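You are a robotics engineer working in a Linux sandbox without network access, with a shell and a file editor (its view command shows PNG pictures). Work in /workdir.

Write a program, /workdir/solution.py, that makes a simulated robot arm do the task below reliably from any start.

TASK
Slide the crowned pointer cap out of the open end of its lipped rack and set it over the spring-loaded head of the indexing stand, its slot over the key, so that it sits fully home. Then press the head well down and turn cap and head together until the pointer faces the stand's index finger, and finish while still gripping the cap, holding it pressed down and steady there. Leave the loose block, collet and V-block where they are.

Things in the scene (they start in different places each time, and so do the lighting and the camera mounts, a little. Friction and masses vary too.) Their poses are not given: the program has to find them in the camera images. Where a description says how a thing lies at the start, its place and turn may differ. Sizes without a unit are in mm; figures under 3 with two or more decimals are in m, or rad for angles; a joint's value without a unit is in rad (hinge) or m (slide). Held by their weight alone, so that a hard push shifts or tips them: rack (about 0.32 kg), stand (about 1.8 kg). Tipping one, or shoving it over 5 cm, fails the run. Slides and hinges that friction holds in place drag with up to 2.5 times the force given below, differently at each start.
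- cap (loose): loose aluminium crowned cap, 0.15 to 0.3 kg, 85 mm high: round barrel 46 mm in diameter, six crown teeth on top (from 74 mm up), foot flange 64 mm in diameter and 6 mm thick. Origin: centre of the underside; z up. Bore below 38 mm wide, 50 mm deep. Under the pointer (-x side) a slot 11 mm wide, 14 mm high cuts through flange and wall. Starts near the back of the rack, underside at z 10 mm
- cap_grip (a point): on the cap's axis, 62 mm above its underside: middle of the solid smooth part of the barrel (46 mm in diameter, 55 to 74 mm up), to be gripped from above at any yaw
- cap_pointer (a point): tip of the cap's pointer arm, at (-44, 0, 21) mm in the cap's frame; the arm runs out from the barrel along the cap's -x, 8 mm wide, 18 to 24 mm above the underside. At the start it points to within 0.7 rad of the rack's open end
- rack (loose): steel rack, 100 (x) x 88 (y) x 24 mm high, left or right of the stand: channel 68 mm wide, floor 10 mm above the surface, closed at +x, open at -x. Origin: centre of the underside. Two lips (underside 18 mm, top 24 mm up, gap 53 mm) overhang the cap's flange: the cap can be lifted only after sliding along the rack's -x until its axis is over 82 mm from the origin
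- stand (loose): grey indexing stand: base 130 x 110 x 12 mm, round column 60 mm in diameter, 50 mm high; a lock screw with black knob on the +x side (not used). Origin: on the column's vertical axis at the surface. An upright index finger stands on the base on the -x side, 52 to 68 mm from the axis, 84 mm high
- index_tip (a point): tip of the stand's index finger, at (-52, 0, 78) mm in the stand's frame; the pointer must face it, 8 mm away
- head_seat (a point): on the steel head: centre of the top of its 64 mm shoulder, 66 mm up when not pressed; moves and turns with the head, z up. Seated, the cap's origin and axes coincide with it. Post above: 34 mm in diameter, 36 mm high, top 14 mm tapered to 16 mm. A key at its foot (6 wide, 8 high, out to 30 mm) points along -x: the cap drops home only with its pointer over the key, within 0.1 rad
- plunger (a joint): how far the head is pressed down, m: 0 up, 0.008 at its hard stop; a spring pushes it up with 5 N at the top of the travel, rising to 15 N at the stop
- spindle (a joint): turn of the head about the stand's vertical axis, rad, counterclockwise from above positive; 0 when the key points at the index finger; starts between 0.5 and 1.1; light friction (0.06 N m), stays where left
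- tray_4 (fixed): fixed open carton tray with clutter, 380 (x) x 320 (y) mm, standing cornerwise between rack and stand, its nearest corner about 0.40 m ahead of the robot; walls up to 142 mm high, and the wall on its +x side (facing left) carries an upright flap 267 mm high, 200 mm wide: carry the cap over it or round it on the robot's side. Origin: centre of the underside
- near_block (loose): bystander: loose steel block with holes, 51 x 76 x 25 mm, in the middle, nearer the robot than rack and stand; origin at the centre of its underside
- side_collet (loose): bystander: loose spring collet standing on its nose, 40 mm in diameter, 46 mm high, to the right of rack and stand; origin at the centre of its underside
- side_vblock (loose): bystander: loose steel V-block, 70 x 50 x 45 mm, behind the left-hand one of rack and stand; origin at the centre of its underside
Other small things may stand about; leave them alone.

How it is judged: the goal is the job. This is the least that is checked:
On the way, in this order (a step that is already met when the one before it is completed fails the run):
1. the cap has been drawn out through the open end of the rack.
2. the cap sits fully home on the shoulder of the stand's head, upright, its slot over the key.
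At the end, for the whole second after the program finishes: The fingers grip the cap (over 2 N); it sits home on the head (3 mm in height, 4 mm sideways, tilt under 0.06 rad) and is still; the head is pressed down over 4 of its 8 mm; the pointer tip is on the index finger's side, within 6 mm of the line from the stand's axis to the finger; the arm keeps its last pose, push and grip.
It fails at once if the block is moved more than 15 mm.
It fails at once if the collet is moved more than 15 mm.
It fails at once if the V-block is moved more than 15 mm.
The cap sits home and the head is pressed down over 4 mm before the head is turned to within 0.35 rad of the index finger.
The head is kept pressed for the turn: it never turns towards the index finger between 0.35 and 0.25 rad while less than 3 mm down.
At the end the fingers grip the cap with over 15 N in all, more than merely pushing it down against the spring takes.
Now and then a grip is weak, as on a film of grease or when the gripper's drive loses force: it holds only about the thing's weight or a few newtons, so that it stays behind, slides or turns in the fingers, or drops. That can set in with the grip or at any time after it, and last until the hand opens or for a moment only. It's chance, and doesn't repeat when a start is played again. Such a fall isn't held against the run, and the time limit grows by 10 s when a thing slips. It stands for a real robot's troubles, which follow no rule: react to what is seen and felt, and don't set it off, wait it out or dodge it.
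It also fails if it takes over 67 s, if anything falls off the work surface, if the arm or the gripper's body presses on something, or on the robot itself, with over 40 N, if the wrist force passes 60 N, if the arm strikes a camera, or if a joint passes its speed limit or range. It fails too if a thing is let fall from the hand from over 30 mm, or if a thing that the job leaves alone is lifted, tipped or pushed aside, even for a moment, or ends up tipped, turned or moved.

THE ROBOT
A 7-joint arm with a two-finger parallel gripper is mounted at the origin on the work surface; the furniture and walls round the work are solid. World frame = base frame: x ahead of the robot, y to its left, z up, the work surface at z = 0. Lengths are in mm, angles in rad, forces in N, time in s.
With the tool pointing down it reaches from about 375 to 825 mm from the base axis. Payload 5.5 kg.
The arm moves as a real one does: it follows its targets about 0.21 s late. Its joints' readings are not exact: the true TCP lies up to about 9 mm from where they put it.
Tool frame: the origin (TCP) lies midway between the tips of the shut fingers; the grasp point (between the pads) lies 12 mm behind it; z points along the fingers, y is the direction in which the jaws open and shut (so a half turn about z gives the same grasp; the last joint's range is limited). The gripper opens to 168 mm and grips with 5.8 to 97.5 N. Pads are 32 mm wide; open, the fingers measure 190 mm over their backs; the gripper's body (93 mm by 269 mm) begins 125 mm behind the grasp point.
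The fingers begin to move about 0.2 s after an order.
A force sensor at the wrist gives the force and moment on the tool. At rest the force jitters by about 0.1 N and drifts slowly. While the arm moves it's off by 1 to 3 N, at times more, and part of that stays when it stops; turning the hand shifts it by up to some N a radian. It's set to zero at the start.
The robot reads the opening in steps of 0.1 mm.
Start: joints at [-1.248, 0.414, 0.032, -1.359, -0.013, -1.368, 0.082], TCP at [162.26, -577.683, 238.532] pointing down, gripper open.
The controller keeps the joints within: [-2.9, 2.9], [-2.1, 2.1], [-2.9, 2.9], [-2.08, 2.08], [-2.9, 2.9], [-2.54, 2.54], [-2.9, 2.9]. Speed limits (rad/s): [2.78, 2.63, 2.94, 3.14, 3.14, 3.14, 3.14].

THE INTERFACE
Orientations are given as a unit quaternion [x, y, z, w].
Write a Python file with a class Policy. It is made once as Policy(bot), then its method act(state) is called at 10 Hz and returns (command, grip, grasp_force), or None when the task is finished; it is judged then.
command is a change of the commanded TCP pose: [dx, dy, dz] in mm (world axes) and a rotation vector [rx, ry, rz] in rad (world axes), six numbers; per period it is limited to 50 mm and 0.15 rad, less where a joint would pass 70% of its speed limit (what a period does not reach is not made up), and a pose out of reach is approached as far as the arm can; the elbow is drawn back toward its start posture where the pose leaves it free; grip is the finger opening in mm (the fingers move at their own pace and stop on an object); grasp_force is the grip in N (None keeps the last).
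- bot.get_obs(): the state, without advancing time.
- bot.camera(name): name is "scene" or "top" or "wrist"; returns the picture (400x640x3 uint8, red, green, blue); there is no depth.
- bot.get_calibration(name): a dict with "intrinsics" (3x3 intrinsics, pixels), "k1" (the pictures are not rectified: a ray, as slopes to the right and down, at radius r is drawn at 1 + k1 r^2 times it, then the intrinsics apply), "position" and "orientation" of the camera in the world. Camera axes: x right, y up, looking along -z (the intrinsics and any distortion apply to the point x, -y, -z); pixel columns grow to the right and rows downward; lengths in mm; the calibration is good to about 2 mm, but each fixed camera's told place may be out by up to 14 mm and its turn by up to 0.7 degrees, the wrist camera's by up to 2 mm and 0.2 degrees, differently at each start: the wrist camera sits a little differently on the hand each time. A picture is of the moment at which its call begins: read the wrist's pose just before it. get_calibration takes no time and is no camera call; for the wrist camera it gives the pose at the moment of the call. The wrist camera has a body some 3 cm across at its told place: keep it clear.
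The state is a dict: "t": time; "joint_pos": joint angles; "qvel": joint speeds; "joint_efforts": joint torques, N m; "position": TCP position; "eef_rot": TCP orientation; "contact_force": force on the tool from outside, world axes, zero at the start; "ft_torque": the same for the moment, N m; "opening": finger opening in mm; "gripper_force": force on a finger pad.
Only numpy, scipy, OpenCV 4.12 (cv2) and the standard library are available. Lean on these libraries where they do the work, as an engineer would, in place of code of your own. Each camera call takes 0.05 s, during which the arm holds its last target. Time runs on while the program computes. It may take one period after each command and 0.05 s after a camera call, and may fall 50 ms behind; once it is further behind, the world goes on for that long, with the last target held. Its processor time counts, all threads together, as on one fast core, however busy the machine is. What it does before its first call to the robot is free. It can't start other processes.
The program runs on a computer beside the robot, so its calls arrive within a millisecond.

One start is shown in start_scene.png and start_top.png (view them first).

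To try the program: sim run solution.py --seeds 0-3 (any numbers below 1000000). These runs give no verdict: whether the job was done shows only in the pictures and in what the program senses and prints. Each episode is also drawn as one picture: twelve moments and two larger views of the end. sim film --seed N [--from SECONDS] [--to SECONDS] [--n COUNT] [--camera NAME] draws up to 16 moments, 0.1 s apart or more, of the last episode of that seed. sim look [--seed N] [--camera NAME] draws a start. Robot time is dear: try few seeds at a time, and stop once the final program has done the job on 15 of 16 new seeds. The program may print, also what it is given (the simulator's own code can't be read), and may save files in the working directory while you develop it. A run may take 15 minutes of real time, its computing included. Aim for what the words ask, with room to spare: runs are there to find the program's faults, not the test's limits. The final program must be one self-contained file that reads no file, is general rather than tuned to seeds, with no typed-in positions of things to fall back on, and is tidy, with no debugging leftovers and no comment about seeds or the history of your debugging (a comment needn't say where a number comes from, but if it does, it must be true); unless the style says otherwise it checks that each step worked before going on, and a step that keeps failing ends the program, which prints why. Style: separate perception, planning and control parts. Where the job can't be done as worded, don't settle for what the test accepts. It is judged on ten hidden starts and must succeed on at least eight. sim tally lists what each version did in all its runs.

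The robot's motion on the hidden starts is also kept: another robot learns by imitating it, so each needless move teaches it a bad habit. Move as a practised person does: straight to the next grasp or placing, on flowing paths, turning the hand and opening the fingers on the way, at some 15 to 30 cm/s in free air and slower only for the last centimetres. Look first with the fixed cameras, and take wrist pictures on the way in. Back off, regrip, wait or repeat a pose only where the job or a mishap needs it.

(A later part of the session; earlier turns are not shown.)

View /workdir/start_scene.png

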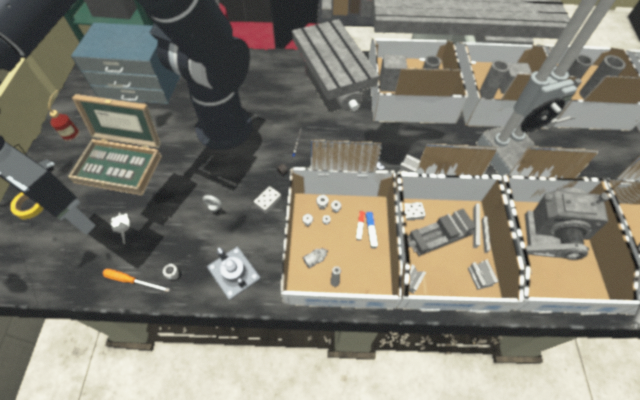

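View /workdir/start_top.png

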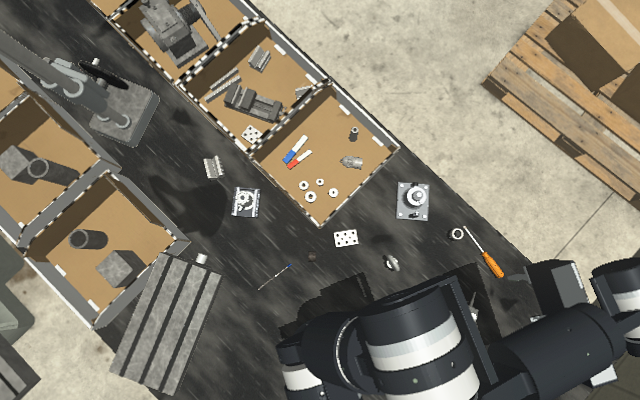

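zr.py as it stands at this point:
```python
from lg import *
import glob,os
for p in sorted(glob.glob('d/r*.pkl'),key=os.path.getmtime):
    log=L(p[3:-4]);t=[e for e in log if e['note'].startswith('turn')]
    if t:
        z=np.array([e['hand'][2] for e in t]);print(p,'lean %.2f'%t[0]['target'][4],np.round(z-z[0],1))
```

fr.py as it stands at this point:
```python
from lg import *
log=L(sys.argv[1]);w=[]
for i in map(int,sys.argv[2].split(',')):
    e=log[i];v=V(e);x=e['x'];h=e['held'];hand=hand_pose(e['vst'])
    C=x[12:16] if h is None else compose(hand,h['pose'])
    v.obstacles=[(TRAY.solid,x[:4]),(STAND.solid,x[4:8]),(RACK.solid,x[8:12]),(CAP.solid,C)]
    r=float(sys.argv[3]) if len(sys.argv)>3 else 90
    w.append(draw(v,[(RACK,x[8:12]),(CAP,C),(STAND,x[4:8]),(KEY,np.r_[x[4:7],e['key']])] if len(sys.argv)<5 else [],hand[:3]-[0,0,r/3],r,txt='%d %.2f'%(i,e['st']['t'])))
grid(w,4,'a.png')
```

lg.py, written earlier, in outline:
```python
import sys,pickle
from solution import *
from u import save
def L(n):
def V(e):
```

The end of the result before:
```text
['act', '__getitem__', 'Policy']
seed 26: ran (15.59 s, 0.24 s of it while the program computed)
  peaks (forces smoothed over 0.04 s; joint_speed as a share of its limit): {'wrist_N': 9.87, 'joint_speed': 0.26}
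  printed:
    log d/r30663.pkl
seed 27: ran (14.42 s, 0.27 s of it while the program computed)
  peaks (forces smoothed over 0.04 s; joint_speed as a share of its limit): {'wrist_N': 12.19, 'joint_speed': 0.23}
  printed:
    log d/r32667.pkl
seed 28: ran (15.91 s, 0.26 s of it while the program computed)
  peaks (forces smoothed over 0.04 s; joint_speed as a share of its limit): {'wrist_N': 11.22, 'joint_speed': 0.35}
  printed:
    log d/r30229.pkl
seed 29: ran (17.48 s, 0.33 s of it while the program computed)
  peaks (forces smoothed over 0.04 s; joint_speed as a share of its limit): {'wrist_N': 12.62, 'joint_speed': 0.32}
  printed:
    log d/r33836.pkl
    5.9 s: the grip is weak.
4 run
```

```bash
cd /workdir; python3 sm.py 30663 32667 30229 33836; python3 zr.py | tail -4; python3 lg.py 33836 4.5 9.5 | cut -c1-170; sim tally | tail -3
```

View /workdir/a.png

```text
30663 rackmove 0.8 exit -87.8 dz[0.0 1.2] Fd 2 capviews 17 H0 -0.7 0.8 -62.5 1.28 Hend -0.6 1.0 -62.5 1.27 rest 0.0 key 0.80 ks 2.3 push[10.5 12.3] end 12.0 clr 50 q4 -2.06 q7 1.3 ming 80 slid 0.3 cpu 28
32667 rackmove 1.0 exit -87.6 dz[0.0 1.4] Fd 10 capviews 16 H0 1.7 0.7 -60.6 0.95 Hend 1.5 -0.8 -60.6 0.93 rest 0.0 key 1.07 ks 3.2 push[9.8 12.2] end 11.3 clr 36 q4 -2.01 q7 1.8 ming 80 slid 0.3 cpu 30
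30229 rackmove 1.3 exit -87.0 dz[0.0 1.2] Fd 3 capviews 11 H0 -1.5 0.5 -62.2 0.99 Hend -1.0 1.1 -62.2 0.97 rest 0.0 key 0.54 ks 5.6 push[10.9 12.6] end 11.8 clr 31 q4 -2.05 q7 1.6 ming 80 slid 0.6 cpu 27
33836 rackmove 1.3 exit -87.1 dz[-0.7 0.5] Fd 2 capviews 24 H0 -0.9 0.6 -62.3 0.96 Hend -0.0 0.2 -61.6 0.95 rest 0.0 key 0.99 ks 4.8 push[9.9 12.1] end 11.5 clr 37 q4 -2.05 q7 1.2 ming 17 slid 0.4 cpu 110
d/r32667.pkl lean 0.00 [ 0.  -0.2 -0.4 -0.5 -0.6 -0.8 -0.9 -1.  -1.2 -1.3 -1.2 -1.  -0.9 -0.9 -0.8]
d/r30229.pkl lean 0.00 [ 0.  -0.8 -1.1 -1.1 -0.5  0.1 -0.1 -0.5 -0.6 -0.6]
d/r30663.pkl lean 0.00 [ 0.  -0.4 -0.4 -0.4  0.1  0.3 -0.2 -0.6 -0.7 -0.8 -1.  -1.  -1.2]
d/r33836.pkl lean 0.00 [ 0.  -0.9 -1.5 -1.5 -1.  -0.4 -0.5 -0.4 -0.4 -0.5 -0.5 -0.6 -0.7 -0.4]
28 4.57 pick/foll h 452.3 290.9 131.9 -0.37 |e -0.2 1.3 -43.5 |F -3.5 1.3 1.0 |o88.0 g0 |R 450.0 293.3 3.7 -0.10 |C 452.0 292.1 13.7 0.59
29 4.72 pick/foll h 453.5 291.9 111.9 -0.38 |e -1.8 0.1 -34.7 |F -3.5 -0.4 -1.2 |o88.0 g0 |R 449.5 292.9 2.9 -0.10 |C 451.4 291.8 12.9 0.59
30 4.87 pick/foll h 452.1 291.5 93.4 -0.38 |e -0.9 0.3 -19.5 |F -4.9 0.4 0.0 |o88.0 g0 |R 448.9 292.8 2.2 -0.10 |C 450.9 291.7 12.2 0.59
31 5.02 pick/foll h 451.5 291.4 81.2 -0.38 |e -0.6 0.4 -8.0 |F -3.8 2.3 -0.9 |o88.0 g0 |R 448.6 292.8 1.9 -0.10 |C 450.6 291.8 11.9 0.59
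32 5.17 pick/wait h 451.9 291.0 76.3 -0.38 |e -1.1 0.8 -3.0 |F -3.6 2.4 0.0 |o88.0 g0 |R 448.4 292.8 1.7 -0.10 |C 450.4 291.8 11.7 0.59
33 5.32 pick/wait h 450.7 290.3 74.2 -0.37 |e 0.2 1.5 -1.0 |F -4.2 2.1 -0.8 |o88.0 g0 |R 448.3 292.8 1.5 -0.10 |C 450.2 291.8 11.5 0.59
34 5.47 pick/wait h 449.5 289.9 73.2 -0.37 |e 1.3 1.9 0.0 |F -4.1 1.8 -0.5 |o74.5 g0 |R 448.2 292.8 1.4 -0.10 |C 450.0 291.9 11.4 0.59
35 5.62 draw_out/ h 450.6 291.0 73.6 -0.37 |e 0.2 0.8 -0.2 |F -3.3 1.0 -2.4 |o45.2 g80 |R 448.2 292.8 1.4 -0.10 |C 450.0 291.9 11.4 0.59 |H -0.9 0.6 -62.3 0.96 in 1.8 -0.
36 5.77 draw_out/ h 450.7 291.3 73.6 -0.37 |e -2.1 0.8 1.0 |F -3.6 1.4 -2.1 |o45.2 g80 |R 448.5 292.6 1.4 -0.10 |H -1.0 0.1 -62.3 0.94 in 1.4 -0.8 10.0
37 5.92 recover/w h 450.6 291.6 73.9 -0.38 |e -2.0 0.5 0.7 |F -3.2 2.1 -2.0 |o45.5 g39 |R 448.5 292.6 1.4 -0.10 |H -1.1 0.1 -62.3 0.94
38 6.07 recover/w h 449.1 291.9 74.2 -0.37 |e -0.5 0.2 0.4 |F -3.9 2.1 -2.3 |o45.5 g39 |R 448.4 292.6 1.4 -0.10 |H -1.1 0.1 -62.3 0.93
39 6.22 recover/w h 449.2 292.4 75.2 -0.37 |e -0.6 -0.3 -0.6 |F -3.8 1.7 0.1 |o59.0 g0 |R 448.4 292.6 1.4 -0.10
40 6.37 recover/w h 449.4 292.4 75.6 -0.37 |e -0.8 -0.3 -1.0 |F -3.5 1.5 0.2 |o85.1 g0 |R 448.3 292.6 1.3 -0.10 |C 447.9 292.1 11.4 0.62
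41 6.52 pick/foll h 449.2 292.3 75.3 -0.38 |e -0.9 -0.2 -1.3 |F -4.0 1.8 0.0 |o87.8 g0 |R 448.2 292.6 1.3 -0.10 |C 447.9 292.0 11.4 0.61
42 6.73 pick/foll h 449.0 292.3 75.0 -0.37 |e -1.1 -0.3 -2.6 |F -3.6 1.9 -0.1 |o88.0 g0 |R 448.2 292.6 1.2 -0.10 |C 447.8 292.0 11.4 0.61
43 6.88 pick/wait h 448.3 291.8 74.5 -0.38 |e -0.5 0.3 -2.1 |F -3.7 1.8 -0.4 |o88.0 g0 |R 448.1 292.6 1.2 -0.10 |C 447.8 292.0 11.4 0.61
44 7.03 pick/wait h 447.1 290.8 73.3 -0.38 |e 0.8 1.2 -0.9 |F -3.6 1.4 0.2 |o88.0 g0 |R 448.1 292.6 1.1 -0.10 |C 447.8 292.0 11.4 0.61
45 7.18 pick/wait h 447.2 291.2 72.9 -0.37 |e 0.7 0.9 -0.5 |F -3.5 1.5 -0.2 |o74.5 g0 |R 448.1 292.6 1.1 -0.10 |C 447.8 292.0 11.4 0.61
46 7.33 draw_out/ h 447.6 291.6 73.0 -0.37 |e 0.2 0.5 -0.4 |F -3.3 1.2 -0.5 |o45.2 g80 |R 448.1 292.6 1.1 -0.10 |C 447.8 292.0 11.4 0.61 |H -0.0 0.5 -61.6 0.99 in -0.3 -0
47 7.48 draw_out/ h 447.6 291.6 73.0 -0.38 |e -1.6 0.9 0.9 |F -3.9 1.1 -0.3 |o45.2 g80 |R 448.2 292.6 1.1 -0.10 |H -0.0 -0.0 -61.6 0.96 in -0.5 -1.0 10.3
48 7.63 draw_out/ h 447.4 291.7 73.1 -0.38 |e -12.1 2.1 1.2 |F -3.7 1.2 -2.5 |o45.2 g80 |R 448.2 292.6 1.1 -0.10 |H -0.0 -0.0 -61.6 0.95 in -0.8 -1.0 10.4
49 7.78 draw_out/ h 445.6 292.8 73.3 -0.38 |e -26.8 2.8 0.3 |F -3.3 0.6 -2.3 |o45.2 g80 |R 448.3 292.6 1.1 -0.10 |H -0.0 0.0 -61.6 0.95 in -2.7 -0.1 10.6
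50 7.93 draw_out/ h 437.0 294.5 73.2 -0.37 |e -34.2 2.7 -0.2 |F -2.6 1.8 -3.4 |o45.2 g80 |R 447.8 292.7 1.1 -0.10 |H -0.0 0.0 -61.6 0.94 in -11.0 0.7 10.5
51 8.08 draw_out/ h 421.2 295.5 73.8 -0.37 |e -34.4 3.7 -0.8 |F -1.9 1.8 -1.2 |o45.7 g17 |R 448.1 292.9 1.1 -0.11 |H -0.0 0.0 -61.6 0.94 in -27.0 -0.3 11.1
52 8.23 draw_out/ h 405.5 297.5 74.2 -0.37 |e -34.4 3.6 -1.2 |F -2.5 1.5 -0.9 |o45.7 g17 |R 448.2 293.2 1.1 -0.10 |H 0.0 0.0 -61.6 0.94 in -42.9 -0.2 11.5
53 8.38 draw_out/ h 389.8 299.3 73.9 -0.37 |e -27.7 3.1 -0.9 |F -2.1 0.2 -0.4 |o45.7 g17 |R 448.0 293.5 1.1 -0.11 |H 0.0 0.0 -61.6 0.94 in -58.5 -0.4 11.2
54 8.53 draw_out/ h 374.4 300.7 73.6 -0.37 |e -13.2 2.2 -0.6 |F -4.7 1.9 -2.8 |o45.2 g80 |R 447.5 293.8 1.3 -0.11 |H -0.0 0.0 -61.6 0.94 in -73.4 -1.0 10.7
55 8.68 seat/foll h 365.1 302.2 73.8 -0.37 |e -3.9 0.7 -0.4 |F -4.4 1.7 -2.6 |o45.2 g80 |R 447.8 294.1 1.5 -0.11 |H -0.0 0.1 -61.6 0.94
56 8.83 seat/foll h 362.5 302.8 73.8 -0.37 |e -1.3 0.1 5.7 |F -3.6 1.8 -2.1 |o45.2 g80 |R 448.2 294.1 1.6 -0.11 |H -0.1 0.1 -61.6 0.94
57 8.98 seat/foll h 361.6 302.2 74.0 -0.38 |e -0.3 0.7 22.2 |F -3.4 0.9 -3.0 |o45.2 g80 |R 448.2 294.1 1.7 -0.11 |H -0.1 0.1 -61.6 0.95
58 9.13 seat/foll h 360.0 301.0 78.8 -0.38 |e 1.2 0.7 47.3 |F -4.6 1.4 -4.1 |o45.2 g80 |R 448.2 294.1 1.8 -0.11 |H -0.1 0.1 -61.6 0.95
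59 9.28 seat/foll h 360.9 301.8 95.6 -0.38 |e 0.6 -10.3 57.5 |F -4.4 1.3 -3.4 |o45.2 g80 |R 448.4 294.1 2.0 -0.11 |H -0.1 0.1 -61.6 0.95
60 9.43 seat/foll h 361.9 301.0 121.6 -0.37 |e 0.2 -35.3 50.6 |F -3.8 1.6 -2.6 |o45.2 g80 |R 448.8 294.1 2.3 -0.11 |H -0.2 0.1 -61.6 0.95
version 19, devi.py: 1 runs, on seeds 21; peak wrist force 10 N, highest fall 0 mm, largest shift of a thing to be left alone 0 mm
version 20, dev.py: 4 runs, on seeds 26-29; peak wrist force 13 N, highest fall 0 mm, largest shift of a thing to be left alone 0 mm
The program as it stands hasn't run.
```

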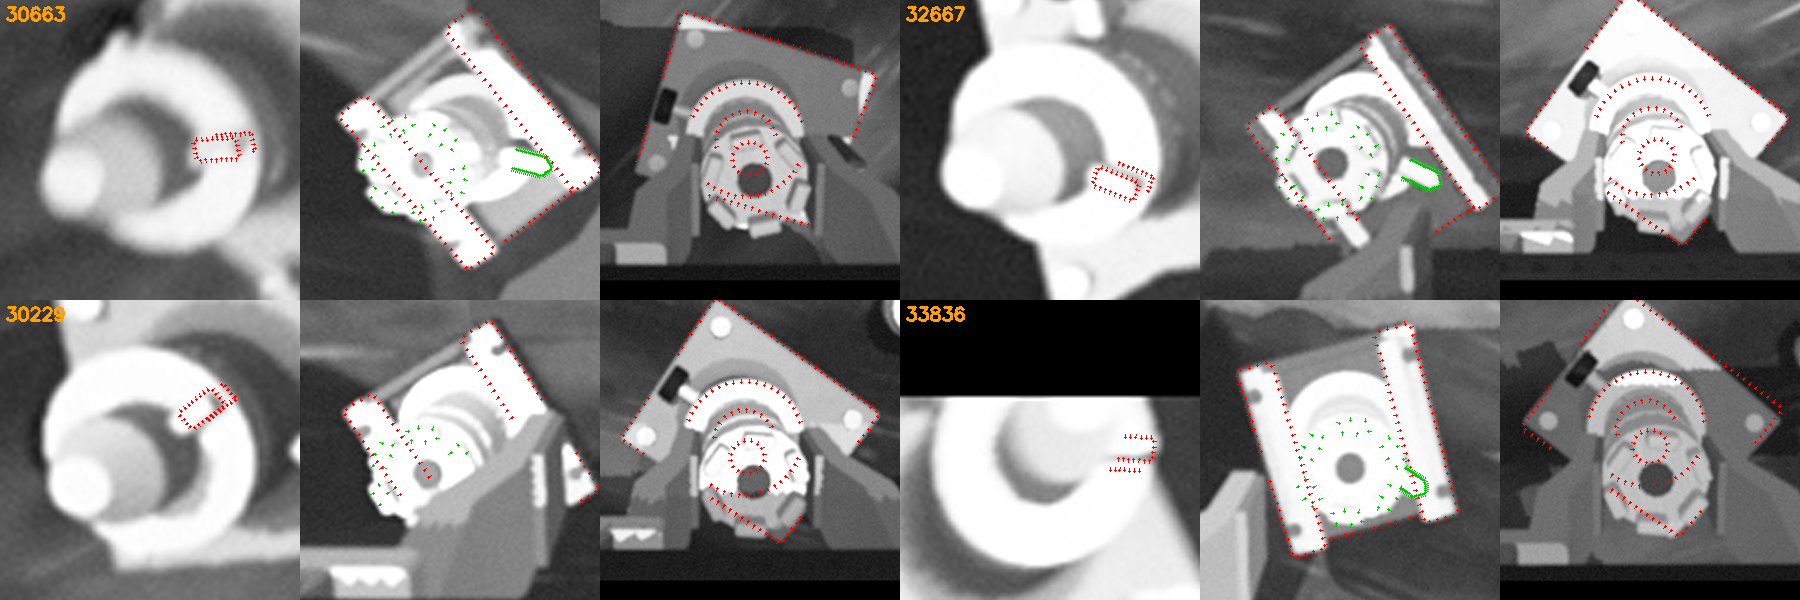

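```bash
cd /workdir; python3 lg.py 33836 11.5 20 | cut -c1-170; python3 fr.py 33836 76,82,86,90,94,98,102,106 100
```

View /workdir/a.png

```text
74 11.53 seat/foll h 416.7 -201.9 222.1 -0.11 |e 24.7 -92.2 -13.3 |F -4.0 2.3 -3.4 |o45.2 g80 |S 456.1 -346.7 5.4 -0.11 k0.99 |H -0.4 0.1 -61.6 0.95
75 11.68 seat/foll h 429.0 -245.2 218.7 -0.10 |e 21.3 -81.9 -15.9 |F -5.3 3.4 -1.6 |o45.2 g80 |S 455.4 -347.5 5.7 -0.11 k0.99 |H -0.4 0.1 -61.6 0.95
76 11.83 seat/foll h 440.5 -285.4 214.4 -0.09 |e 13.9 -58.8 -21.2 |F -5.0 1.2 -2.1 |o45.2 g80 |S 454.6 -348.3 5.8 -0.11 k0.99 |H -0.4 0.1 -61.6 0.95
77 11.98 seat/foll h 449.1 -319.4 208.0 -0.08 |e 5.6 -28.8 -27.3 |F -5.7 2.0 -1.0 |o45.2 g80 |S 453.8 -348.4 5.6 -0.11 k0.99 |H -0.4 0.1 -61.6 0.95
78 12.13 seat/foll h 451.4 -338.1 198.3 -0.07 |e 2.2 -10.2 -30.9 |F -5.5 0.7 -0.4 |o45.2 g80 |S 452.4 -348.1 4.8 -0.11 k0.99 |H -0.4 0.1 -61.6 0.95
79 12.28 seat/foll h 455.4 -345.9 186.3 -0.07 |e -2.5 -2.2 -31.5 |F -3.8 0.1 -1.8 |o45.2 g80 |S 452.1 -347.8 4.0 -0.11 k0.99 |H -0.4 0.2 -61.6 0.95
80 12.43 seat/foll h 455.5 -346.9 172.3 -0.06 |e -3.2 -0.9 -26.9 |F -4.9 1.2 -2.1 |o45.2 g80 |S 451.6 -347.4 3.5 -0.11 k0.99 |H -0.4 0.2 -61.6 0.95
81 12.58 seat/foll h 453.1 -346.6 158.9 -0.06 |e -1.2 -0.9 -18.7 |F -10.3 2.5 2.8 |o45.2 g80 |S 451.2 -347.1 3.1 -0.11 k0.99 |H -0.4 0.2 -61.6 0.95
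82 12.73 seat/foll h 452.1 -347.0 148.7 -0.07 |e 0.0 -0.3 -11.5 |F -7.0 1.6 -2.4 |o45.2 g80 |S 451.9 -346.9 2.7 -0.11 k0.99 |H -0.3 0.2 -61.6 0.95
83 12.88 seat/foll h 452.3 -346.9 142.5 -0.06 |e 0.6 -0.2 -7.8 |F -7.0 1.3 -2.5 |o45.2 g80 |S 453.1 -346.8 2.4 -0.11 k0.99 |H -0.3 0.2 -61.6 0.95
84 13.03 seat/foll h 452.4 -347.1 138.8 -0.07 |e 1.3 0.1 -6.7 |F -8.5 2.3 -1.7 |o45.2 g80 |S 453.9 -346.8 2.3 -0.11 k0.99 |H -0.3 0.2 -61.6 0.95
85 13.18 seat/foll h 452.7 -347.2 135.9 -0.07 |e 1.7 0.2 -5.8 |F -9.8 2.4 -1.6 |o45.2 g80 |S 454.6 -346.8 2.0 -0.11 k0.99 |H -0.3 0.2 -61.6 0.95
86 13.33 seat/foll h 453.5 -347.2 133.2 -0.07 |e 1.4 0.3 -4.9 |F -9.0 1.9 -1.5 |o45.2 g80 |S 454.9 -346.8 1.9 -0.11 k0.99 |H -0.3 0.2 -61.6 0.95
87 13.48 press h 454.1 -347.3 131.2 -0.07 |e 1.5 0.4 -3.9 |F -10.1 2.2 2.9 |o45.2 g80 |S 455.3 -346.8 1.8 -0.11 k0.99 |H -0.3 0.2 -61.6 0.95
88 13.63 press h 454.4 -347.3 129.5 -0.07 |e 1.9 0.3 -2.8 |F -11.3 2.7 4.5 |o45.2 g80 |S 456.0 -346.8 1.7 -0.10 k0.99 |H -0.3 0.2 -61.6 0.95
89 13.78 press h 455.1 -347.4 128.3 -0.07 |e 1.4 0.4 -1.9 |F -10.8 2.4 6.2 |o45.2 g80 |S 456.2 -346.8 1.6 -0.10 k0.99 |H -0.3 0.2 -61.6 0.95
90 13.93 press h 455.7 -347.5 127.4 -0.07 |e 1.1 0.5 -1.1 |F -10.7 2.3 7.3 |o45.2 g80 |S 456.5 -346.9 1.6 -0.10 k0.99 |H -0.3 0.2 -61.6 0.95
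91 14.08 turn_to_i h 455.8 -347.5 126.3 -0.07 |e 1.1 0.5 -0.1 |F -10.7 2.1 8.2 |o45.2 g80 |S 456.7 -346.9 1.5 -0.10 k0.99 |H -0.3 0.2 -61.6 0.95
92 14.23 turn_to_i h 455.9 -347.5 125.4 -0.07 |e 1.2 0.5 1.1 |F -10.3 2.1 9.5 |o45.2 g80 |S 456.9 -346.9 1.5 -0.10 k0.99 |H -0.2 0.1 -61.6 0.95
93 14.38 turn_to_i h 456.0 -347.6 124.9 -0.08 |e 1.2 0.5 2.0 |F -10.8 0.7 10.0 |o45.2 g80 |S 457.0 -346.9 1.5 -0.10 k0.99 |H -0.2 0.1 -61.6 0.95
94 14.53 turn_to_i h 456.0 -347.6 124.9 -0.12 |e 1.3 0.5 2.2 |F -10.8 2.3 9.4 |o45.2 g80 |S 457.2 -346.9 1.4 -0.11 k0.99 |H -0.2 0.1 -61.6 0.95
95 14.68 turn_to_i h 455.4 -347.6 125.4 -0.20 |e 2.1 0.6 1.8 |F -8.8 3.6 10.0 |o45.2 g80 |S 457.3 -346.8 1.4 -0.11 k0.99 |H -0.2 0.1 -61.6 0.95
96 14.83 turn_to_i h 455.8 -348.0 125.9 -0.31 |e 1.9 0.9 1.3 |F -7.8 5.6 10.0 |o45.2 g80 |S 457.6 -346.8 1.3 -0.11 k0.99 |H -0.2 0.1 -61.6 0.95
97 14.98 turn_to_i h 456.7 -348.2 125.9 -0.42 |e 2.5 0.5 1.4 |F -7.9 5.8 8.7 |o45.2 g80 |S 459.2 -347.6 1.2 -0.11 k0.99 |H -0.2 0.1 -61.6 0.95
98 15.13 turn_to_i h 457.2 -348.2 125.9 -0.53 |e 2.9 -0.1 1.3 |F -6.4 6.4 8.4 |o45.2 g80 |S 460.2 -348.1 1.1 -0.11 k0.99 |H -0.1 0.2 -61.6 0.95
99 15.28 turn_to_i h 458.4 -348.7 125.9 -0.64 |e 2.5 -0.1 1.3 |F -5.7 4.8 9.5 |o45.2 g80 |S 461.0 -348.6 1.0 -0.11 k0.99 |H -0.1 0.2 -61.6 0.95
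100 15.43 turn_to_i h 459.5 -349.3 125.8 -0.75 |e 2.5 -0.2 1.4 |F -4.2 5.7 8.5 |o45.2 g80 |S 462.0 -349.3 0.9 -0.11 k0.99 |H -0.1 0.2 -61.6 0.95
101 15.58 turn_to_i h 460.4 -349.7 125.8 -0.86 |e 2.4 -0.6 1.3 |F -6.2 6.1 7.8 |o45.2 g80 |S 462.8 -350.1 0.8 -0.12 k1.00 |H -0.1 0.2 -61.6 0.95
102 15.73 turn_to_i h 461.3 -350.4 125.8 -0.96 |e 2.6 -1.4 1.3 |F -3.7 6.7 9.1 |o45.2 g80 |S 464.0 -351.6 0.6 -0.12 k1.00 |H -0.1 0.2 -61.6 0.95
103 15.88 turn_to_i h 462.2 -351.1 125.7 -1.03 |e 1.7 -0.6 1.4 |F -3.5 5.8 8.8 |o45.2 g80 |S 464.9 -353.0 0.4 -0.12 k1.00 |H -0.1 0.2 -61.6 0.95
104 16.03 turn_to_i h 463.1 -351.6 126.0 -1.06 |e 0.8 -0.2 1.1 |F -4.7 4.9 8.4 |o45.2 g80 |S 465.5 -354.0 0.3 -0.12 k1.00 |H -0.0 0.2 -61.6 0.95
105 16.18  h 463.6 -351.7 125.1 -1.06 |e 0.4 -0.1 2.0 |F -5.8 5.1 9.4 |o45.2 g80 |S 465.9 -354.6 0.1 -0.12 k1.00 |H -0.0 0.2 -61.6 0.95
Traceback (most recent call last):
  File "/workdir/fr.py", line 4, in <module>
    e=log[i];v=V(e);x=e['x'];h=e['held'];hand=hand_pose(e['vst'])
      ~~~^^^
IndexError: list index out of range
```

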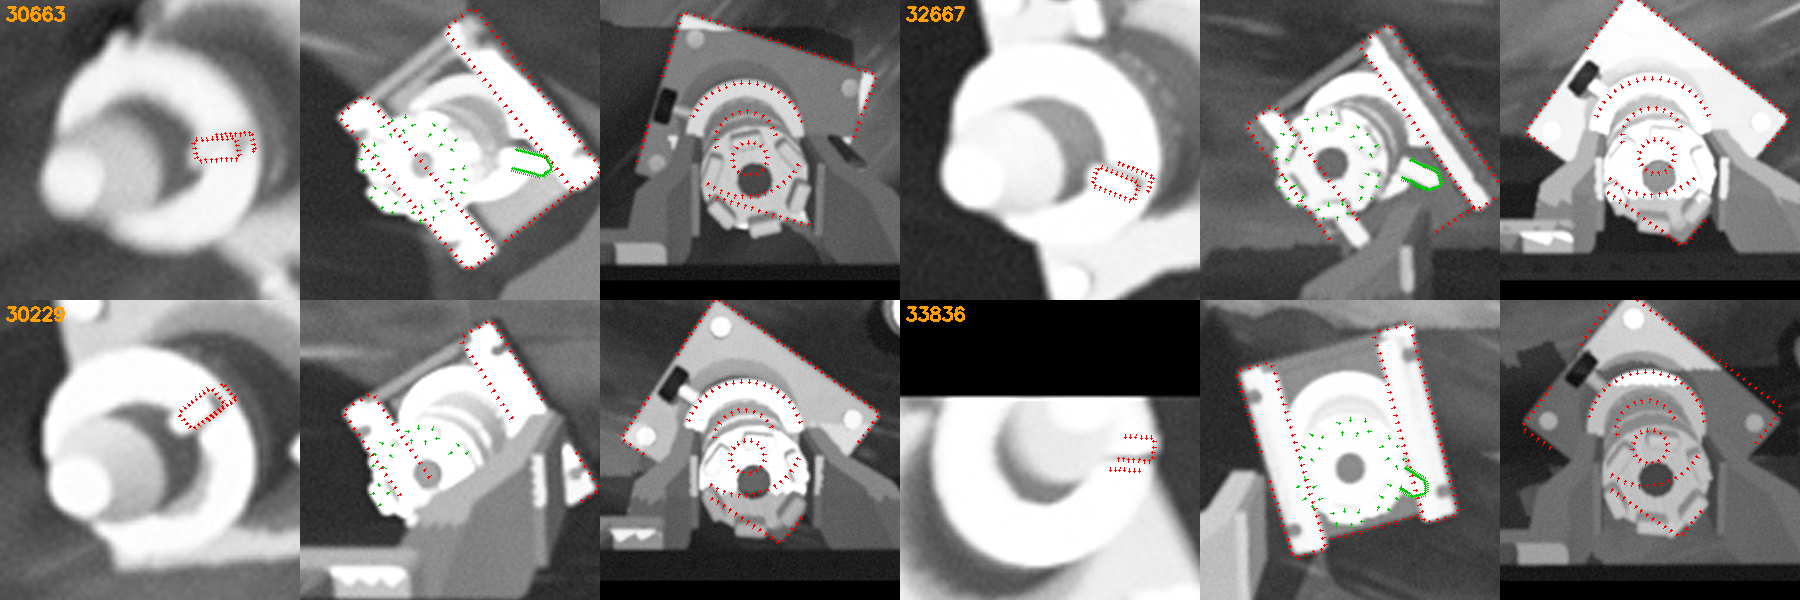

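```bash
cd /workdir; cat > bt.py <<'E'
from lg import *
import glob,os
BASE=Model(outline(rectangle(-73,57,-55,55,12),3),STAND.solid)
for p in sorted(glob.glob('d/r*.pkl'),key=os.path.getmtime)[-14:]:
    log=L(p[3:-4]);ii=[i for i,e in enumerate(log) if e['held'] and np.linalg.norm(e['hand'][:2]-e['x'][4:6])<10 and e['hand'][2]<180]
    if not ii: continue
    x0=log[ii[0]]['x'][4:8];a=[];b=[];h=[];s=[]
    for i in ii[::3]:
        e=log[i];v=V(e);x=e['x'];C=compose(hand_pose(e['vst']),e['held']['pose'])
        v.obstacles=[(CAP.solid,C)]
        st,_=search_shift(v,BASE,np.r_[x[4:6],x0[2],x[7]],6,1.5)
        F=fit_pose(v,BASE,st,[5,5,.01,.1])
        a.append('%4.1f,%4.1f'%tuple(x[4:6]-x0[:2]));b.append('%4.1f,%4.1f'%tuple(F.pose[:2]-x0[:2]) if F else '    -    ');h.append('%4.1f,%4.1f'%tuple(C[:2]-x0[:2]));s.append('%9.2f'%F.support if F else '    -    ')
    print(p,'\n filt',' '.join(a),'\n base',' '.join(b),'\n cap ',' '.join(h),'\n supp',' '.join(s))
E
python3 bt.py; python3 fr.py 33836 76,80,83,86,90,96,100,105 100
```

View /workdir/a.png

```text
d/r30819.pkl 
 filt  0.0, 0.0 -0.7,-0.3 -0.9,-0.2 -1.0,-0.2 -1.1,-0.2 -1.1,-0.2 -1.0, 0.2 -0.5, 0.6  0.1, 0.9  0.5, 0.9 
 base -0.4,-0.1 -0.9,-0.2 -1.0,-0.1 -1.1,-0.1 -1.2,-0.1 -1.1,-0.0 -0.9, 0.4 -0.3, 0.7  0.4, 0.9  0.8, 0.9 
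 cap  -0.2, 0.2 -0.1,-0.6 -0.1,-0.7 -0.9,-0.8 -1.9,-1.4 -1.2,-0.8  0.1, 0.4  0.7, 0.7  1.4, 0.7  1.7, 0.7 
 supp      0.95      0.98      0.96      0.94      0.96      0.95      0.99      0.98      0.98      0.94
d/r32047.pkl 
 filt  0.0, 0.0  0.0, 0.0  0.0, 0.0  0.0, 0.0 -1.3,-0.4 -1.4,-0.5 -1.3,-0.5 -0.8,-0.6 -0.1,-1.3 -0.1,-1.1 
 base -0.4,-0.1 -1.3,-0.5 -1.6,-0.3 -1.7,-0.2 -1.7,-0.3 -1.7,-0.3 -1.3,-0.3 -0.6,-0.6  0.4,-1.6  0.0,-1.1 
 cap  -1.9,-1.4  0.2,-0.1  0.6,-0.8  0.2,-0.3 -0.3,-0.7 -1.9,-1.7 -0.6,-0.5  0.1,-0.8  0.7,-1.0  0.2,-0.7 
 supp      1.00      0.93      0.97      0.93      1.00      0.95      0.97      0.96      0.95      0.95
d/r32981.pkl 
 filt  0.0, 0.0 -0.1,-0.2 -0.0,-0.5 -0.0,-0.8 -0.1,-1.2 -0.1,-1.4 -0.1,-2.1 -0.2,-2.6 
 base -0.1, 0.1 -0.1,-0.4 -0.1,-0.7 -0.2,-1.3 -0.2,-1.5 -0.3,-1.5 -0.1,-2.5 -0.2,-2.9 
 cap  -0.2,-2.8  0.2,-2.1 -0.1,-2.2 -1.0,-3.1 -0.9,-3.2 -0.7,-3.2 -0.3,-3.6 -0.2,-4.0 
 supp      1.00      0.98      0.99      1.00      1.00      0.99      0.98      0.98
d/r31452.pkl 
 filt  0.0, 0.0 -0.2, 0.1 -0.3, 0.1 -0.3, 0.2 -0.3, 0.2 -0.3, 0.3 -0.2, 0.8  0.1, 1.8  0.5, 2.5 
 base -0.1,-0.2 -0.2, 0.1 -0.2, 0.2 -0.3, 0.2 -0.2, 0.3 -0.2, 0.3 -0.1, 1.0  0.2, 2.3  0.7, 3.0 
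 cap   3.7, 3.3  0.2, 0.4  0.0,-0.2 -0.0,-0.2  0.1,-0.3  0.2,-0.2 -0.5,-1.0 -0.1,-0.3 -0.1, 0.6 
 supp      0.98      0.98      0.98      0.97      0.98      0.99      0.91      0.91      0.96
d/r31719.pkl 
 filt  0.0, 0.0 -0.2, 0.1 -0.3, 0.1 -0.3, 0.2 -0.3, 0.2 -0.3, 0.3 -0.6, 0.6 -1.0, 1.2 -1.1, 1.5 
 base -0.7, 0.1 -0.8, 0.4 -0.7, 0.5 -0.7, 0.6 -0.7, 0.6 -0.7, 0.6 -1.0, 0.9 -1.1, 1.4 -1.1, 1.6 
 cap   2.7, 2.8  0.7, 0.7  0.1, 0.0  0.0,-0.2  0.1,-0.2  0.2,-0.2 -1.4,-1.6 -1.1,-1.8 -1.1,-1.1 
 supp      0.81      0.83      0.79      0.81      0.82      0.77      0.79      0.87      0.81
d/r32468.pkl 
 filt  0.0, 0.0 -0.1, 0.1 -0.1, 0.2 -0.0, 0.3  0.0, 0.3  0.0, 0.3  0.1, 0.4  0.2, 0.9  0.3, 1.5  0.7, 2.2  1.2, 2.7  1.3, 2.6  1.3, 2.6 
 base -0.1,-0.3 -0.1,-0.0 -0.1, 0.2 -0.1, 0.2 -0.1, 0.3 -0.0, 0.3  0.0, 0.5  0.4, 1.0  0.4, 2.0  0.9, 2.6  1.3, 3.1  1.2, 2.7  1.2, 2.7 
 cap   1.1, 3.9  0.2, 0.4 -0.0,-0.2 -0.3, 0.0 -0.1,-0.0  0.0, 0.0  0.9,-0.5  0.8,-0.9  1.0,-0.2  1.1, 0.5  2.2, 1.1  1.9, 1.0  1.8, 1.0 
 supp      0.96      0.95      1.00      0.97      0.94      0.94      0.95      0.96      0.93      0.97      0.90      0.89      0.88
d/r34170.pkl 
 filt  0.0, 0.0 -0.2, 0.3 -0.3, 0.3 -0.4, 0.4 -0.4, 0.4 -0.4, 0.4 -0.5, 0.4 -0.3, 0.2 -0.3, 0.3 -0.3, 0.3 -0.5, 0.3 -0.9, 0.4 -1.1, 0.4 
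 base -0.1,-0.0 -0.4, 0.2 -0.4, 0.3 -0.5, 0.3 -0.6, 0.3 -0.6, 0.3 -0.6, 0.3 -0.4, 0.1 -0.4, 0.2 -0.4, 0.2 -0.8, 0.2 -1.0, 0.4 -1.2, 0.4 
 cap   1.3,-1.4  0.2,-0.6 -0.4,-0.7 -0.8,-0.5 -0.3,-0.0 -0.1, 0.2 -0.5,-0.3  1.1,-0.4  0.5, 0.3 -0.1,-0.0 -0.4,-0.1  0.6,-0.1  0.3,-0.1 
 supp      0.98      0.98      0.98      0.99      0.98      0.99      0.99      0.97      0.98      0.94      0.98      0.96      0.95
d/r31936.pkl 
 filt  0.0, 0.0 -0.5, 0.7 -0.7, 0.8 -0.7, 0.9 -0.7, 1.0 -0.7, 1.0 -0.3, 1.4  0.4, 1.9  1.3, 2.4  1.7, 2.6  1.9, 2.6 
 base -0.8, 0.3 -0.9, 0.8 -0.8, 0.9 -0.6, 1.0 -0.5, 1.0 -0.5, 1.1 -0.1, 1.5  0.8, 1.9  1.8, 3.1  2.1, 3.0  2.2, 3.1 
 cap   3.3, 0.7  0.0,-0.1 -0.5, 0.2 -0.6, 0.3 -0.6, 0.3 -0.5, 0.3 -0.9, 0.1  0.1, 0.3  1.1, 0.3  1.9, 0.5  2.3, 0.5 
 supp      0.86      0.81      0.83      0.81      0.83      0.87      0.74      0.73      0.62      0.66      0.64
d/r33208.pkl 
 filt  0.0, 0.0 -0.4, 0.0 -0.6, 0.1 -0.7, 0.1 -0.7, 0.1 -0.7, 0.1 -0.7, 0.2 -0.7, 0.2 -0.5, 0.2 -0.4, 0.2 
 base -0.2, 0.0 -0.5, 0.2 -0.6, 0.2 -0.6, 0.1 -0.7, 0.1 -0.6, 0.1 -0.5, 0.3 -0.5, 0.3 -0.3, 0.3 -0.1, 0.2 
 cap   0.3, 0.7  0.4,-0.6  0.3,-0.5 -0.2,-0.4 -1.4,-1.0 -1.4,-0.9 -0.0, 0.3  0.2, 0.4  0.3, 0.4  0.5, 0.3 
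 supp      1.00      0.99      0.99      0.99      0.99      0.99      0.99      0.98      0.98      0.99
d/r33380.pkl 
 filt  0.0, 0.0 -0.2, 0.3 -0.3, 0.5 -0.2, 0.5 -0.2, 0.6 -0.2, 0.7 -0.2, 0.8  0.0, 1.0  0.1, 1.0  0.1, 0.9  0.2, 0.9  0.4, 0.9 
 base -0.4, 0.2 -0.3, 0.6 -0.3, 0.6 -0.3, 0.7 -0.3, 0.8 -0.3, 0.7 -0.1, 0.9  0.1, 0.9  0.1, 0.9  0.1, 0.9  0.3, 0.8  0.5, 0.8 
 cap   2.2, 0.9  0.4, 0.5  0.0, 0.1 -0.1, 0.1 -0.1, 0.2 -0.1, 0.2 -0.9,-0.7  1.0, 1.8  0.9, 1.6  1.0, 1.5 -0.7, 0.5 -0.6, 0.7 
 supp      0.99      0.93      0.95      0.98      0.99      1.00      0.92      1.00      0.98      0.97      1.00      0.99
d/r32667.pkl 
 filt  0.0, 0.0 -0.2, 0.3 -0.4, 0.4 -0.5, 0.5 -0.6, 0.5 -0.6, 0.5 -0.7, 0.5 -0.9, 0.6 -1.0, 0.7 -1.4, 1.0 -1.5, 1.2 
 base -0.2, 0.2 -0.5, 0.5 -0.6, 0.5 -0.7, 0.5 -0.7, 0.5 -0.7, 0.5 -0.8, 0.5 -1.1, 0.7 -1.2, 0.8 -1.5, 1.2 -1.6, 1.3 
 cap   0.0,-0.8 -0.1,-0.5  0.1,-0.4 -1.1,-0.9 -0.7,-0.2 -0.7,-0.3 -0.7, 0.1 -0.1, 0.4 -0.0, 0.6  0.0, 0.8 -0.1, 1.0 
 supp      0.99      0.99      0.99      0.98      0.99      1.00      0.96      0.97      0.97      0.98      0.97
d/r30229.pkl 
 filt  0.0, 0.0 -0.2, 0.2 -0.2, 0.3 -0.2, 0.4 -0.2, 0.4 -0.2, 0.5 -0.0, 0.5  0.1, 0.4 
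 base -0.3, 0.1 -0.4, 0.4 -0.3, 0.5 -0.3, 0.6 -0.2, 0.6 -0.3, 0.6 -0.0, 0.6  0.1, 0.4 
 cap   2.2, 1.0  0.9, 0.8  0.1, 0.1  0.0,-0.1 -0.0,-0.1  0.0,-0.1 -0.6,-0.5 -0.2,-0.5 
 supp      0.99      0.92      0.97      0.98      0.98      1.00      0.97      0.97
d/r30663.pkl 
 filt  0.0, 0.0 -0.6, 0.7 -0.7, 0.9 -0.6, 1.0 -0.6, 1.0 -0.5, 1.0  0.3, 1.3  1.1, 1.2  1.5, 1.1 
 base -0.7, 1.1 -0.6, 1.1 -0.7, 1.2 -0.5, 1.3 -0.4, 1.3 -0.3, 1.4  0.7, 1.4  1.4, 1.1  1.7, 1.1 
 cap   2.8,-0.4  0.5, 0.2 -0.3, 0.4 -0.6, 0.6 -0.6, 0.7 -1.0, 0.2 -1.0, 0.2  0.5,-0.5  1.4,-0.3 
 supp      0.91      0.80      0.88      0.83      0.88      0.84      0.83      0.78      0.82
d/r33836.pkl 
 filt  0.0, 0.0  1.5, 0.6  3.3, 0.6  4.6, 0.6  5.3, 0.5  5.7, 0.6  8.6,-0.7 11.3,-2.7 13.9,-6.6 
 base -0.6, 0.6  4.0, 0.7  4.6, 0.6  5.6, 0.6  6.4, 0.5  6.4, 1.0  8.6,-0.7 11.0,-3.5 12.9,-6.1 
 cap   4.1, 0.6  0.4, 0.8  1.3, 0.4  2.9, 0.2  4.1, 0.1  3.9,-0.2  5.4,-0.7  8.5,-2.0 11.4,-4.0 
 supp      0.94      0.91      0.94      0.90      0.84      0.86      0.79      0.80      0.81
```

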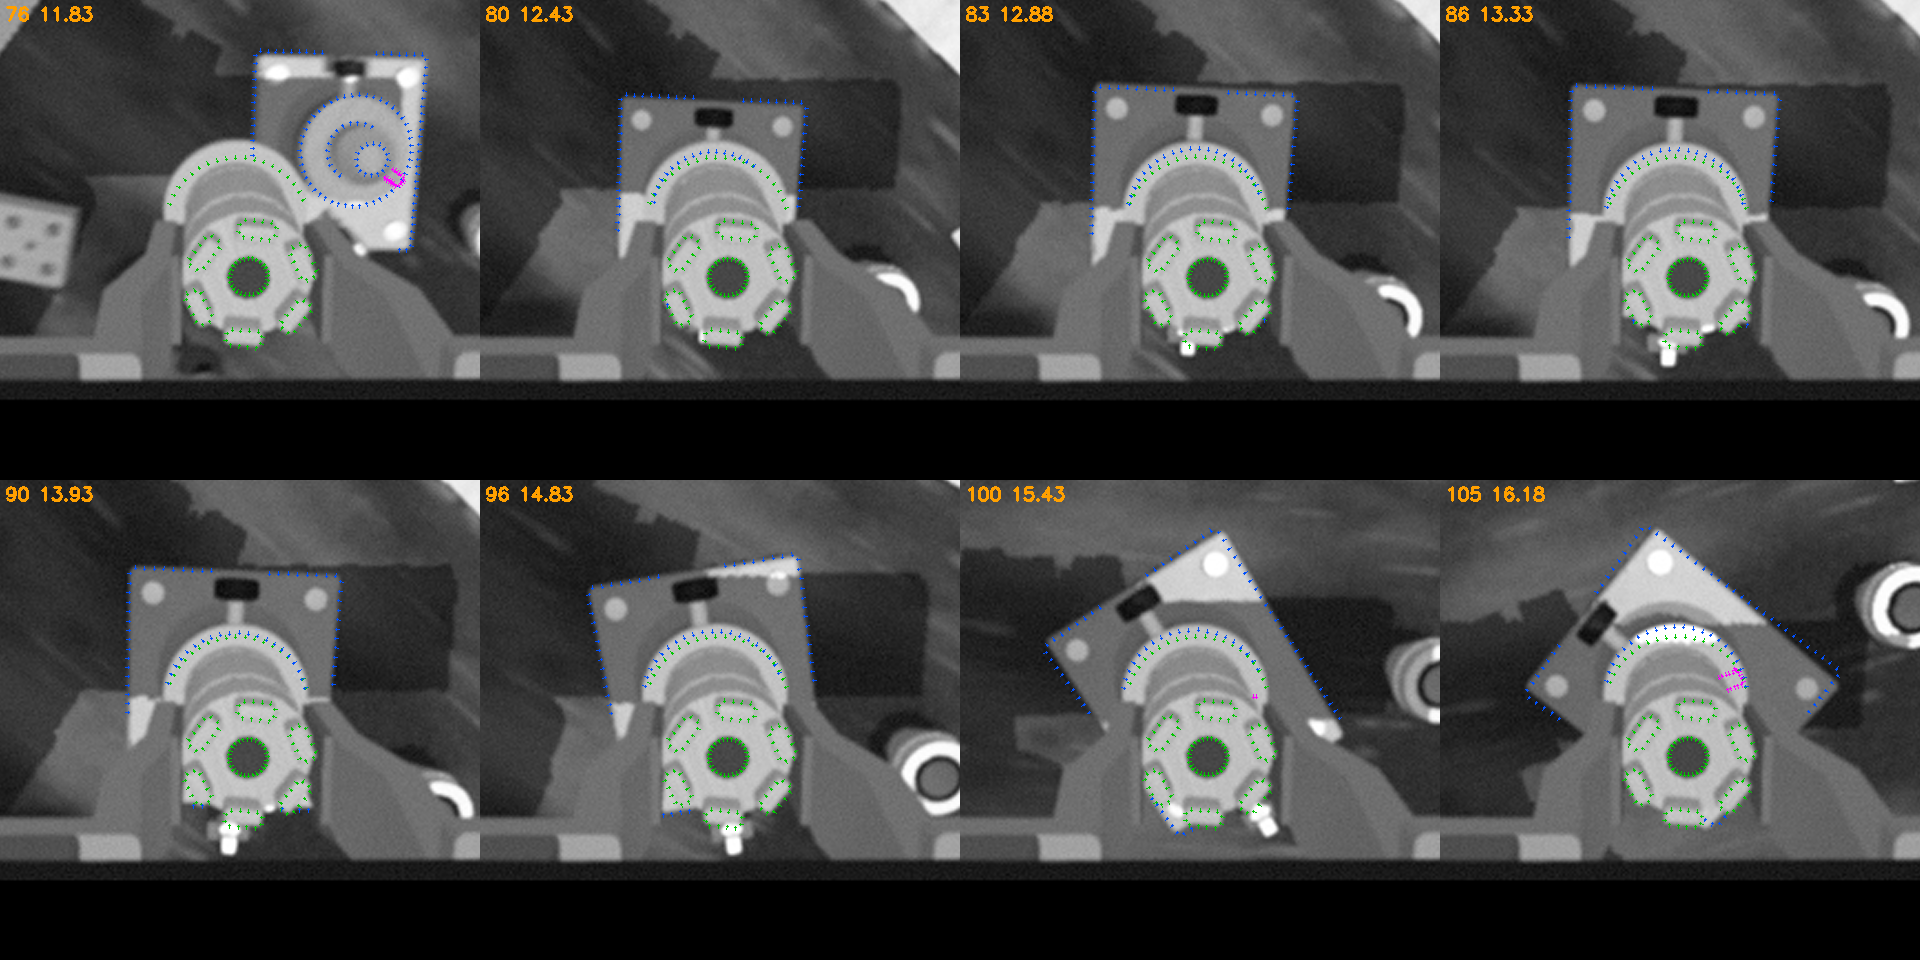

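```bash
cd /workdir; cat > tt.py <<'E'
from lg import *
import glob,os
fl=ring(32,6,96);FL=Model(fl,CAP.solid)
for p in sorted(glob.glob('d/r*.pkl'),key=os.path.getmtime)[-int(sys.argv[1]):]:
    log=L(p[3:-4]);o=[];last=''
    for i,e in enumerate(log):
        if not e['held'] or e['home'] if 'home' in e else not e['held']: continue
        v=V(e);x=e['x'];hand=hand_pose(e['vst']);C=compose(hand,e['held']['pose'])
        if np.linalg.norm(C[:2]-x[4:6])<70: continue
        v.obstacles=[(RACK.solid,x[8:12])]
        pts,px,nr,se=v.edges(FL,C)
        u=heading(hand[3]);fac=turn(fl[:,3:],C[3])@u;se&=fac>.5
        sh=np.arange(-10,10.1,.25)
        if se.sum()<6:o.append('  . ');continue
        sc=v.contrast(v.project(pts[se]+sh[:,None,None]*u),nr[se],20.).mean(1)
        b=np.argmax(sc)
        if e['note'][:4]!=last:o.append('|');last=e['note'][:4]
        o.append('%.1f'%sh[b]+('?' if sc[b]<.4 else ''))
    print(p[3:-4],'L%.2f'%log[-1]['target'][4],' '.join(o))
E
python3 tt.py 30
```

```text
33830 L0.20 | 1.2 2.0 1.8 2.2 2.2 2.5 2.5 2.5 2.2 | 2.8 2.8 2.8 2.8 2.5 2.8 2.8 3.0 3.0 2.8 2.8 3.0 3.2 3.2 3.0 3.8 3.2 2.8 2.8 2.8 2.8 3.0
31570 L0.00 | 2.2? 2.2 2.2 2.0 2.0? 2.5? 2.2? 2.0 1.8 | 1.8 2.0 2.0 2.0 2.0 2.0 1.8 1.8 1.8 1.8 1.8 1.8 1.8 1.5 1.5 1.5 1.5 0.5 0.0? 1.2 1.2 0.8
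33001 L0.00 | 0.2 0.2 0.5 0.2 0.2 0.2 0.5 0.8 1.0 1.0 | 1.0 1.2 1.2 1.2 1.0 1.0 1.0 1.0 1.0 1.0 1.0 1.0 1.2 1.5 1.5 1.8 1.5 1.5 1.5 1.8 1.8
31016 L0.00 | 0.8 1.0 1.0 1.0 1.2 1.5 2.2 1.8 2.0 2.2 | 2.2 2.0 2.2 2.2 2.2 2.0 2.0 2.0 2.0 1.8 1.5 1.5 1.5 1.5 1.5 0.8 0.5 1.0 1.2 1.2 1.2 1.0
31146 L-0.05 | 2.2 2.8 2.8 3.0 3.2 3.0 3.2 3.2 3.2 3.0 | 3.2 3.2 3.5 3.2 3.2 3.2 3.2 3.2 3.5 3.0 3.0 2.8 2.0 2.2 2.8 3.0 2.8 3.0 3.0 3.0 3.0
33453 L0.00 | 3.0? 2.8? 2.8? 2.8? 2.5 2.2 2.5 2.2 1.8 2.2 | 2.2 2.2 2.5 2.2 2.2 2.5 2.8 2.8 2.8 2.8 2.8 2.5 2.5 2.5 2.8 2.5 2.0 1.5 1.0 1.0 1.8 1.0
34082 L0.00 | 2.0 2.2 2.2 2.2 2.0 2.0 2.0 2.2 2.5 2.5 | 2.5 2.5 2.5 2.5 2.5 2.5 2.5 2.5 2.0 10.0? | -10.0? -10.0?
33070 L0.15 | 0.8 1.0 1.0 1.0 0.8 0.8 1.8 1.8 1.8 | 2.0 2.2 2.2 2.0 2.0 2.2 2.2 2.5 2.2 2.2 2.2 2.2 2.2 2.0 2.5 2.8 2.2 9.8? | -1.8? 5.2?
32398 L-0.10 | 1.2 1.2 1.0 0.8 0.8 1.0 1.2 1.2 1.0 1.2 | 1.5 1.5 1.5 1.5 1.5 1.5 1.5 1.2 1.2 1.5 1.2 1.5 1.2 1.5 1.2 1.5 1.2 -1.5? -1.2? 0.2 -0.5
31184 L0.30 | 1.8   .    .    .    .    .    .  1.5 1.8 2.2 | 2.2 2.2 2.2 2.0 2.0 2.2 2.2 2.5 2.0 2.0 2.0 2.0 2.0 1.8 2.2? 1.8 2.0 2.2 2.5 2.5 2.2 2.2 2.2
30802 L0.00 | 2.5 2.5 2.5 2.8 2.5 2.8 2.5 2.8 2.8 2.8 | 2.8 3.0 3.0 3.0 3.0 2.8 2.8 2.8 2.8 2.8 2.8 3.0 2.8 2.8 2.5 2.2 2.5 2.2 2.2 2.0 2.0
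31003 L0.00 | 1.5 1.5 1.5 1.5 1.0 1.2 2.2 2.2 2.8 2.8 | 3.0 3.0 3.0 2.8 2.8 2.8 2.5 2.8 2.8 2.8 2.0 1.2 2.0 2.5 2.5 2.5 2.2 2.2 2.2 2.2 2.2
33510 L0.00 | 2.2 2.2 2.0 | 2.0 1.8 | 2.2 2.0 2.0 2.0 1.8 2.0 2.8 2.5 2.5 | 2.8 2.8 3.0 2.8 2.8 2.8 2.8 3.0 3.0 3.0 3.2 3.2 3.5 3.2 3.2 3.0 2.8 2.5 2.8 2.8 2.8
31413 L-0.15 | 2.2 2.0 2.0 2.0 2.0 2.0 1.8 1.8 1.8 2.0 | 2.0 2.0 2.0 2.0 2.0 2.0 2.2 2.2 2.2 2.2 2.2 1.8 0.8 0.8 1.2 2.0 2.0 2.0 1.8 2.0 2.0 0.2
32753 L0.10 | 3.0 3.0 3.0 3.0 2.8 3.0 3.2 3.2 3.0 | 3.2 3.2 3.2 3.0 3.2 3.2 3.5 3.2 3.5 3.2 3.2 3.2 3.2 3.2 3.2 3.2 3.2 3.2 3.0 3.2 3.2 3.2 3.2 3.2 2.8 2.8 2.5 2.0
30305 L-0.10 | 1.8 1.5 1.5 1.2 1.2 1.2 1.2 1.2 1.2 1.2 | 1.2 1.2 1.2 1.2 1.2 1.2 1.5 1.5 1.5 1.5 1.5 1.5 0.8 4.0? 2.8 1.5 1.8 1.8 1.8 1.8 1.8 1.5 0.0?
30819 L0.10 | 1.8 2.2 2.2 2.2 2.5 2.2 2.2 2.2 2.2 | 2.5 2.5 2.5 2.5 2.5 2.5 2.8 3.0 2.8 2.8 2.8 2.8 2.8 2.5 2.5 3.0 3.0 2.8 2.8 2.8 2.8 2.8
32047 L0.25 | 1.8 0.8 0.8 1.2 1.5 0.8 0.2 2.0 2.0 2.2 | 2.5 2.5 2.5 2.5 2.5 2.5 2.5 2.5 2.2 2.2 2.2 2.2 2.5 1.5? 1.8? 2.0 2.8 2.8 2.8 2.5 2.8 2.8 2.8
32981 L0.00 | 3.0 2.2 2.2 2.5 2.5 2.5 2.5 2.8 2.5 2.8 | 2.8 3.0 3.0 2.8 2.8 2.8 3.0 3.0 3.2 3.5 3.5 3.2 3.2 3.2 3.2 3.2 3.0 3.0 3.0 3.2 3.5
31452 L0.00 | 2.8 2.8 2.8 2.8 2.8 3.0 3.0 3.0 2.5 | 3.0 3.0 3.0 2.8 2.8 2.8 2.8 2.8 2.8 3.0 3.2 3.2 3.0 3.0 3.0 3.0 3.0 3.0 2.8 2.8 2.8 2.5 2.2 2.2 2.2 2.0
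31719 L0.00 | 1.5 2.5 2.5 2.0 2.0 2.0 1.8 2.2 1.8 2.2 | 2.5 2.5 2.5 2.5 2.2 2.5 2.5 2.5 2.8 2.5 2.8 2.8 2.8 3.0 3.0 3.0 2.8 2.8 2.8 3.0 2.5 2.5 2.5 2.5 2.5
32468 L0.10 | 2.0 1.8 1.8 1.8 1.8 2.2 2.2 2.5? 2.5? 2.5 | 2.5 2.5 2.5 2.5 2.8 2.8 2.8 2.8 2.8 2.8 2.5 2.8 2.8 2.5 2.2 2.0 2.2 2.0 2.0 2.0 1.8 1.8 1.8 1.8 1.8 1.5 1.5
34170 L0.00 | 0.8 0.8 0.5 0.2 0.5 0.5 0.5 0.2 0.5 0.5 | 0.5 0.5 0.5 0.5 0.5 0.5 0.2 0.2 0.2 0.5 0.5 0.2 10.0? 2.0 0.8 0.8 1.0 1.0 1.0 1.0 1.0 0.5?
31936 L0.00 | 1.8 1.5 1.5 1.8 1.8 2.0 2.0 2.2? 2.2? 2.0 | 2.2 2.2 2.2 2.2 2.2 2.2 | 1.5 1.5 1.5 1.5 1.5 1.8 2.0 2.2 2.0 2.0 2.0 2.0 2.0 2.0 2.0 1.8 1.5 1.2 1.0 1.0 1.0 1.0 1.0 1.0 0.8
33208 L0.10 | -0.2 0.0 0.0 0.2 0.2 0.0 -0.2 0.5 1.0 1.8 | 1.5 1.5 1.5 1.5 1.5 1.5 1.0? | 9.2? -2.8? | 1.8 1.8 1.8 1.5 1.5 1.5 1.5 1.8 1.8 1.8 1.8 1.8 1.5 3.0 1.2 2.2 2.0 1.8 1.8 1.8 2.0
33380 L0.00 | 2.8 2.8 3.0 2.8 2.8? 2.8 2.8 2.5 2.5 2.5 | 2.5 2.8 2.8 2.5 2.8 2.8 3.0 3.0 3.0 3.0 2.8 2.8 2.8 2.5 2.5 2.5 2.5 1.8 1.5? 2.5 2.2
32667 L0.00 | 1.2 2.0 1.8 2.0 2.0 2.0 2.2 2.2 2.2 2.8 | 3.0 3.2 3.2 3.2 3.0 2.8 3.0 3.0 3.2 3.2 2.8 2.5 2.8 3.5 3.5 3.5 3.2 3.2 3.2 3.2
30229 L0.00 | 3.5 3.5 3.5 3.8 3.5 3.5 3.2 3.5 3.2 3.0 | 3.2 3.2 3.2 3.2 3.2 3.2 3.2 3.2 3.2 3.2 3.2 3.2 3.2 3.2 3.0 3.0 3.0 2.8 1.8 2.2 2.5 2.2 2.2
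30663 L0.00 | 2.2 2.2 2.0 2.2 2.0 2.0 2.0 2.0 1.8 | 2.2 2.2 2.2 2.2 2.2 2.2 2.5 2.2 2.5 2.5 2.2 2.0 2.0 1.8 2.0 1.0 0.5 1.5 1.5 1.5
33836 L0.00 | 2.5 2.5 | 2.5 2.5 | 2.8 2.8 2.8 2.8 2.5 2.8 2.8 3.2 7.8 | 8.0 8.0 8.0 8.0 8.0 8.2 8.5 8.5 8.2 8.5 8.5 8.5 8.2 8.2 8.0 8.5 7.2 6.8 7.0 8.0 8.2 8.0
```

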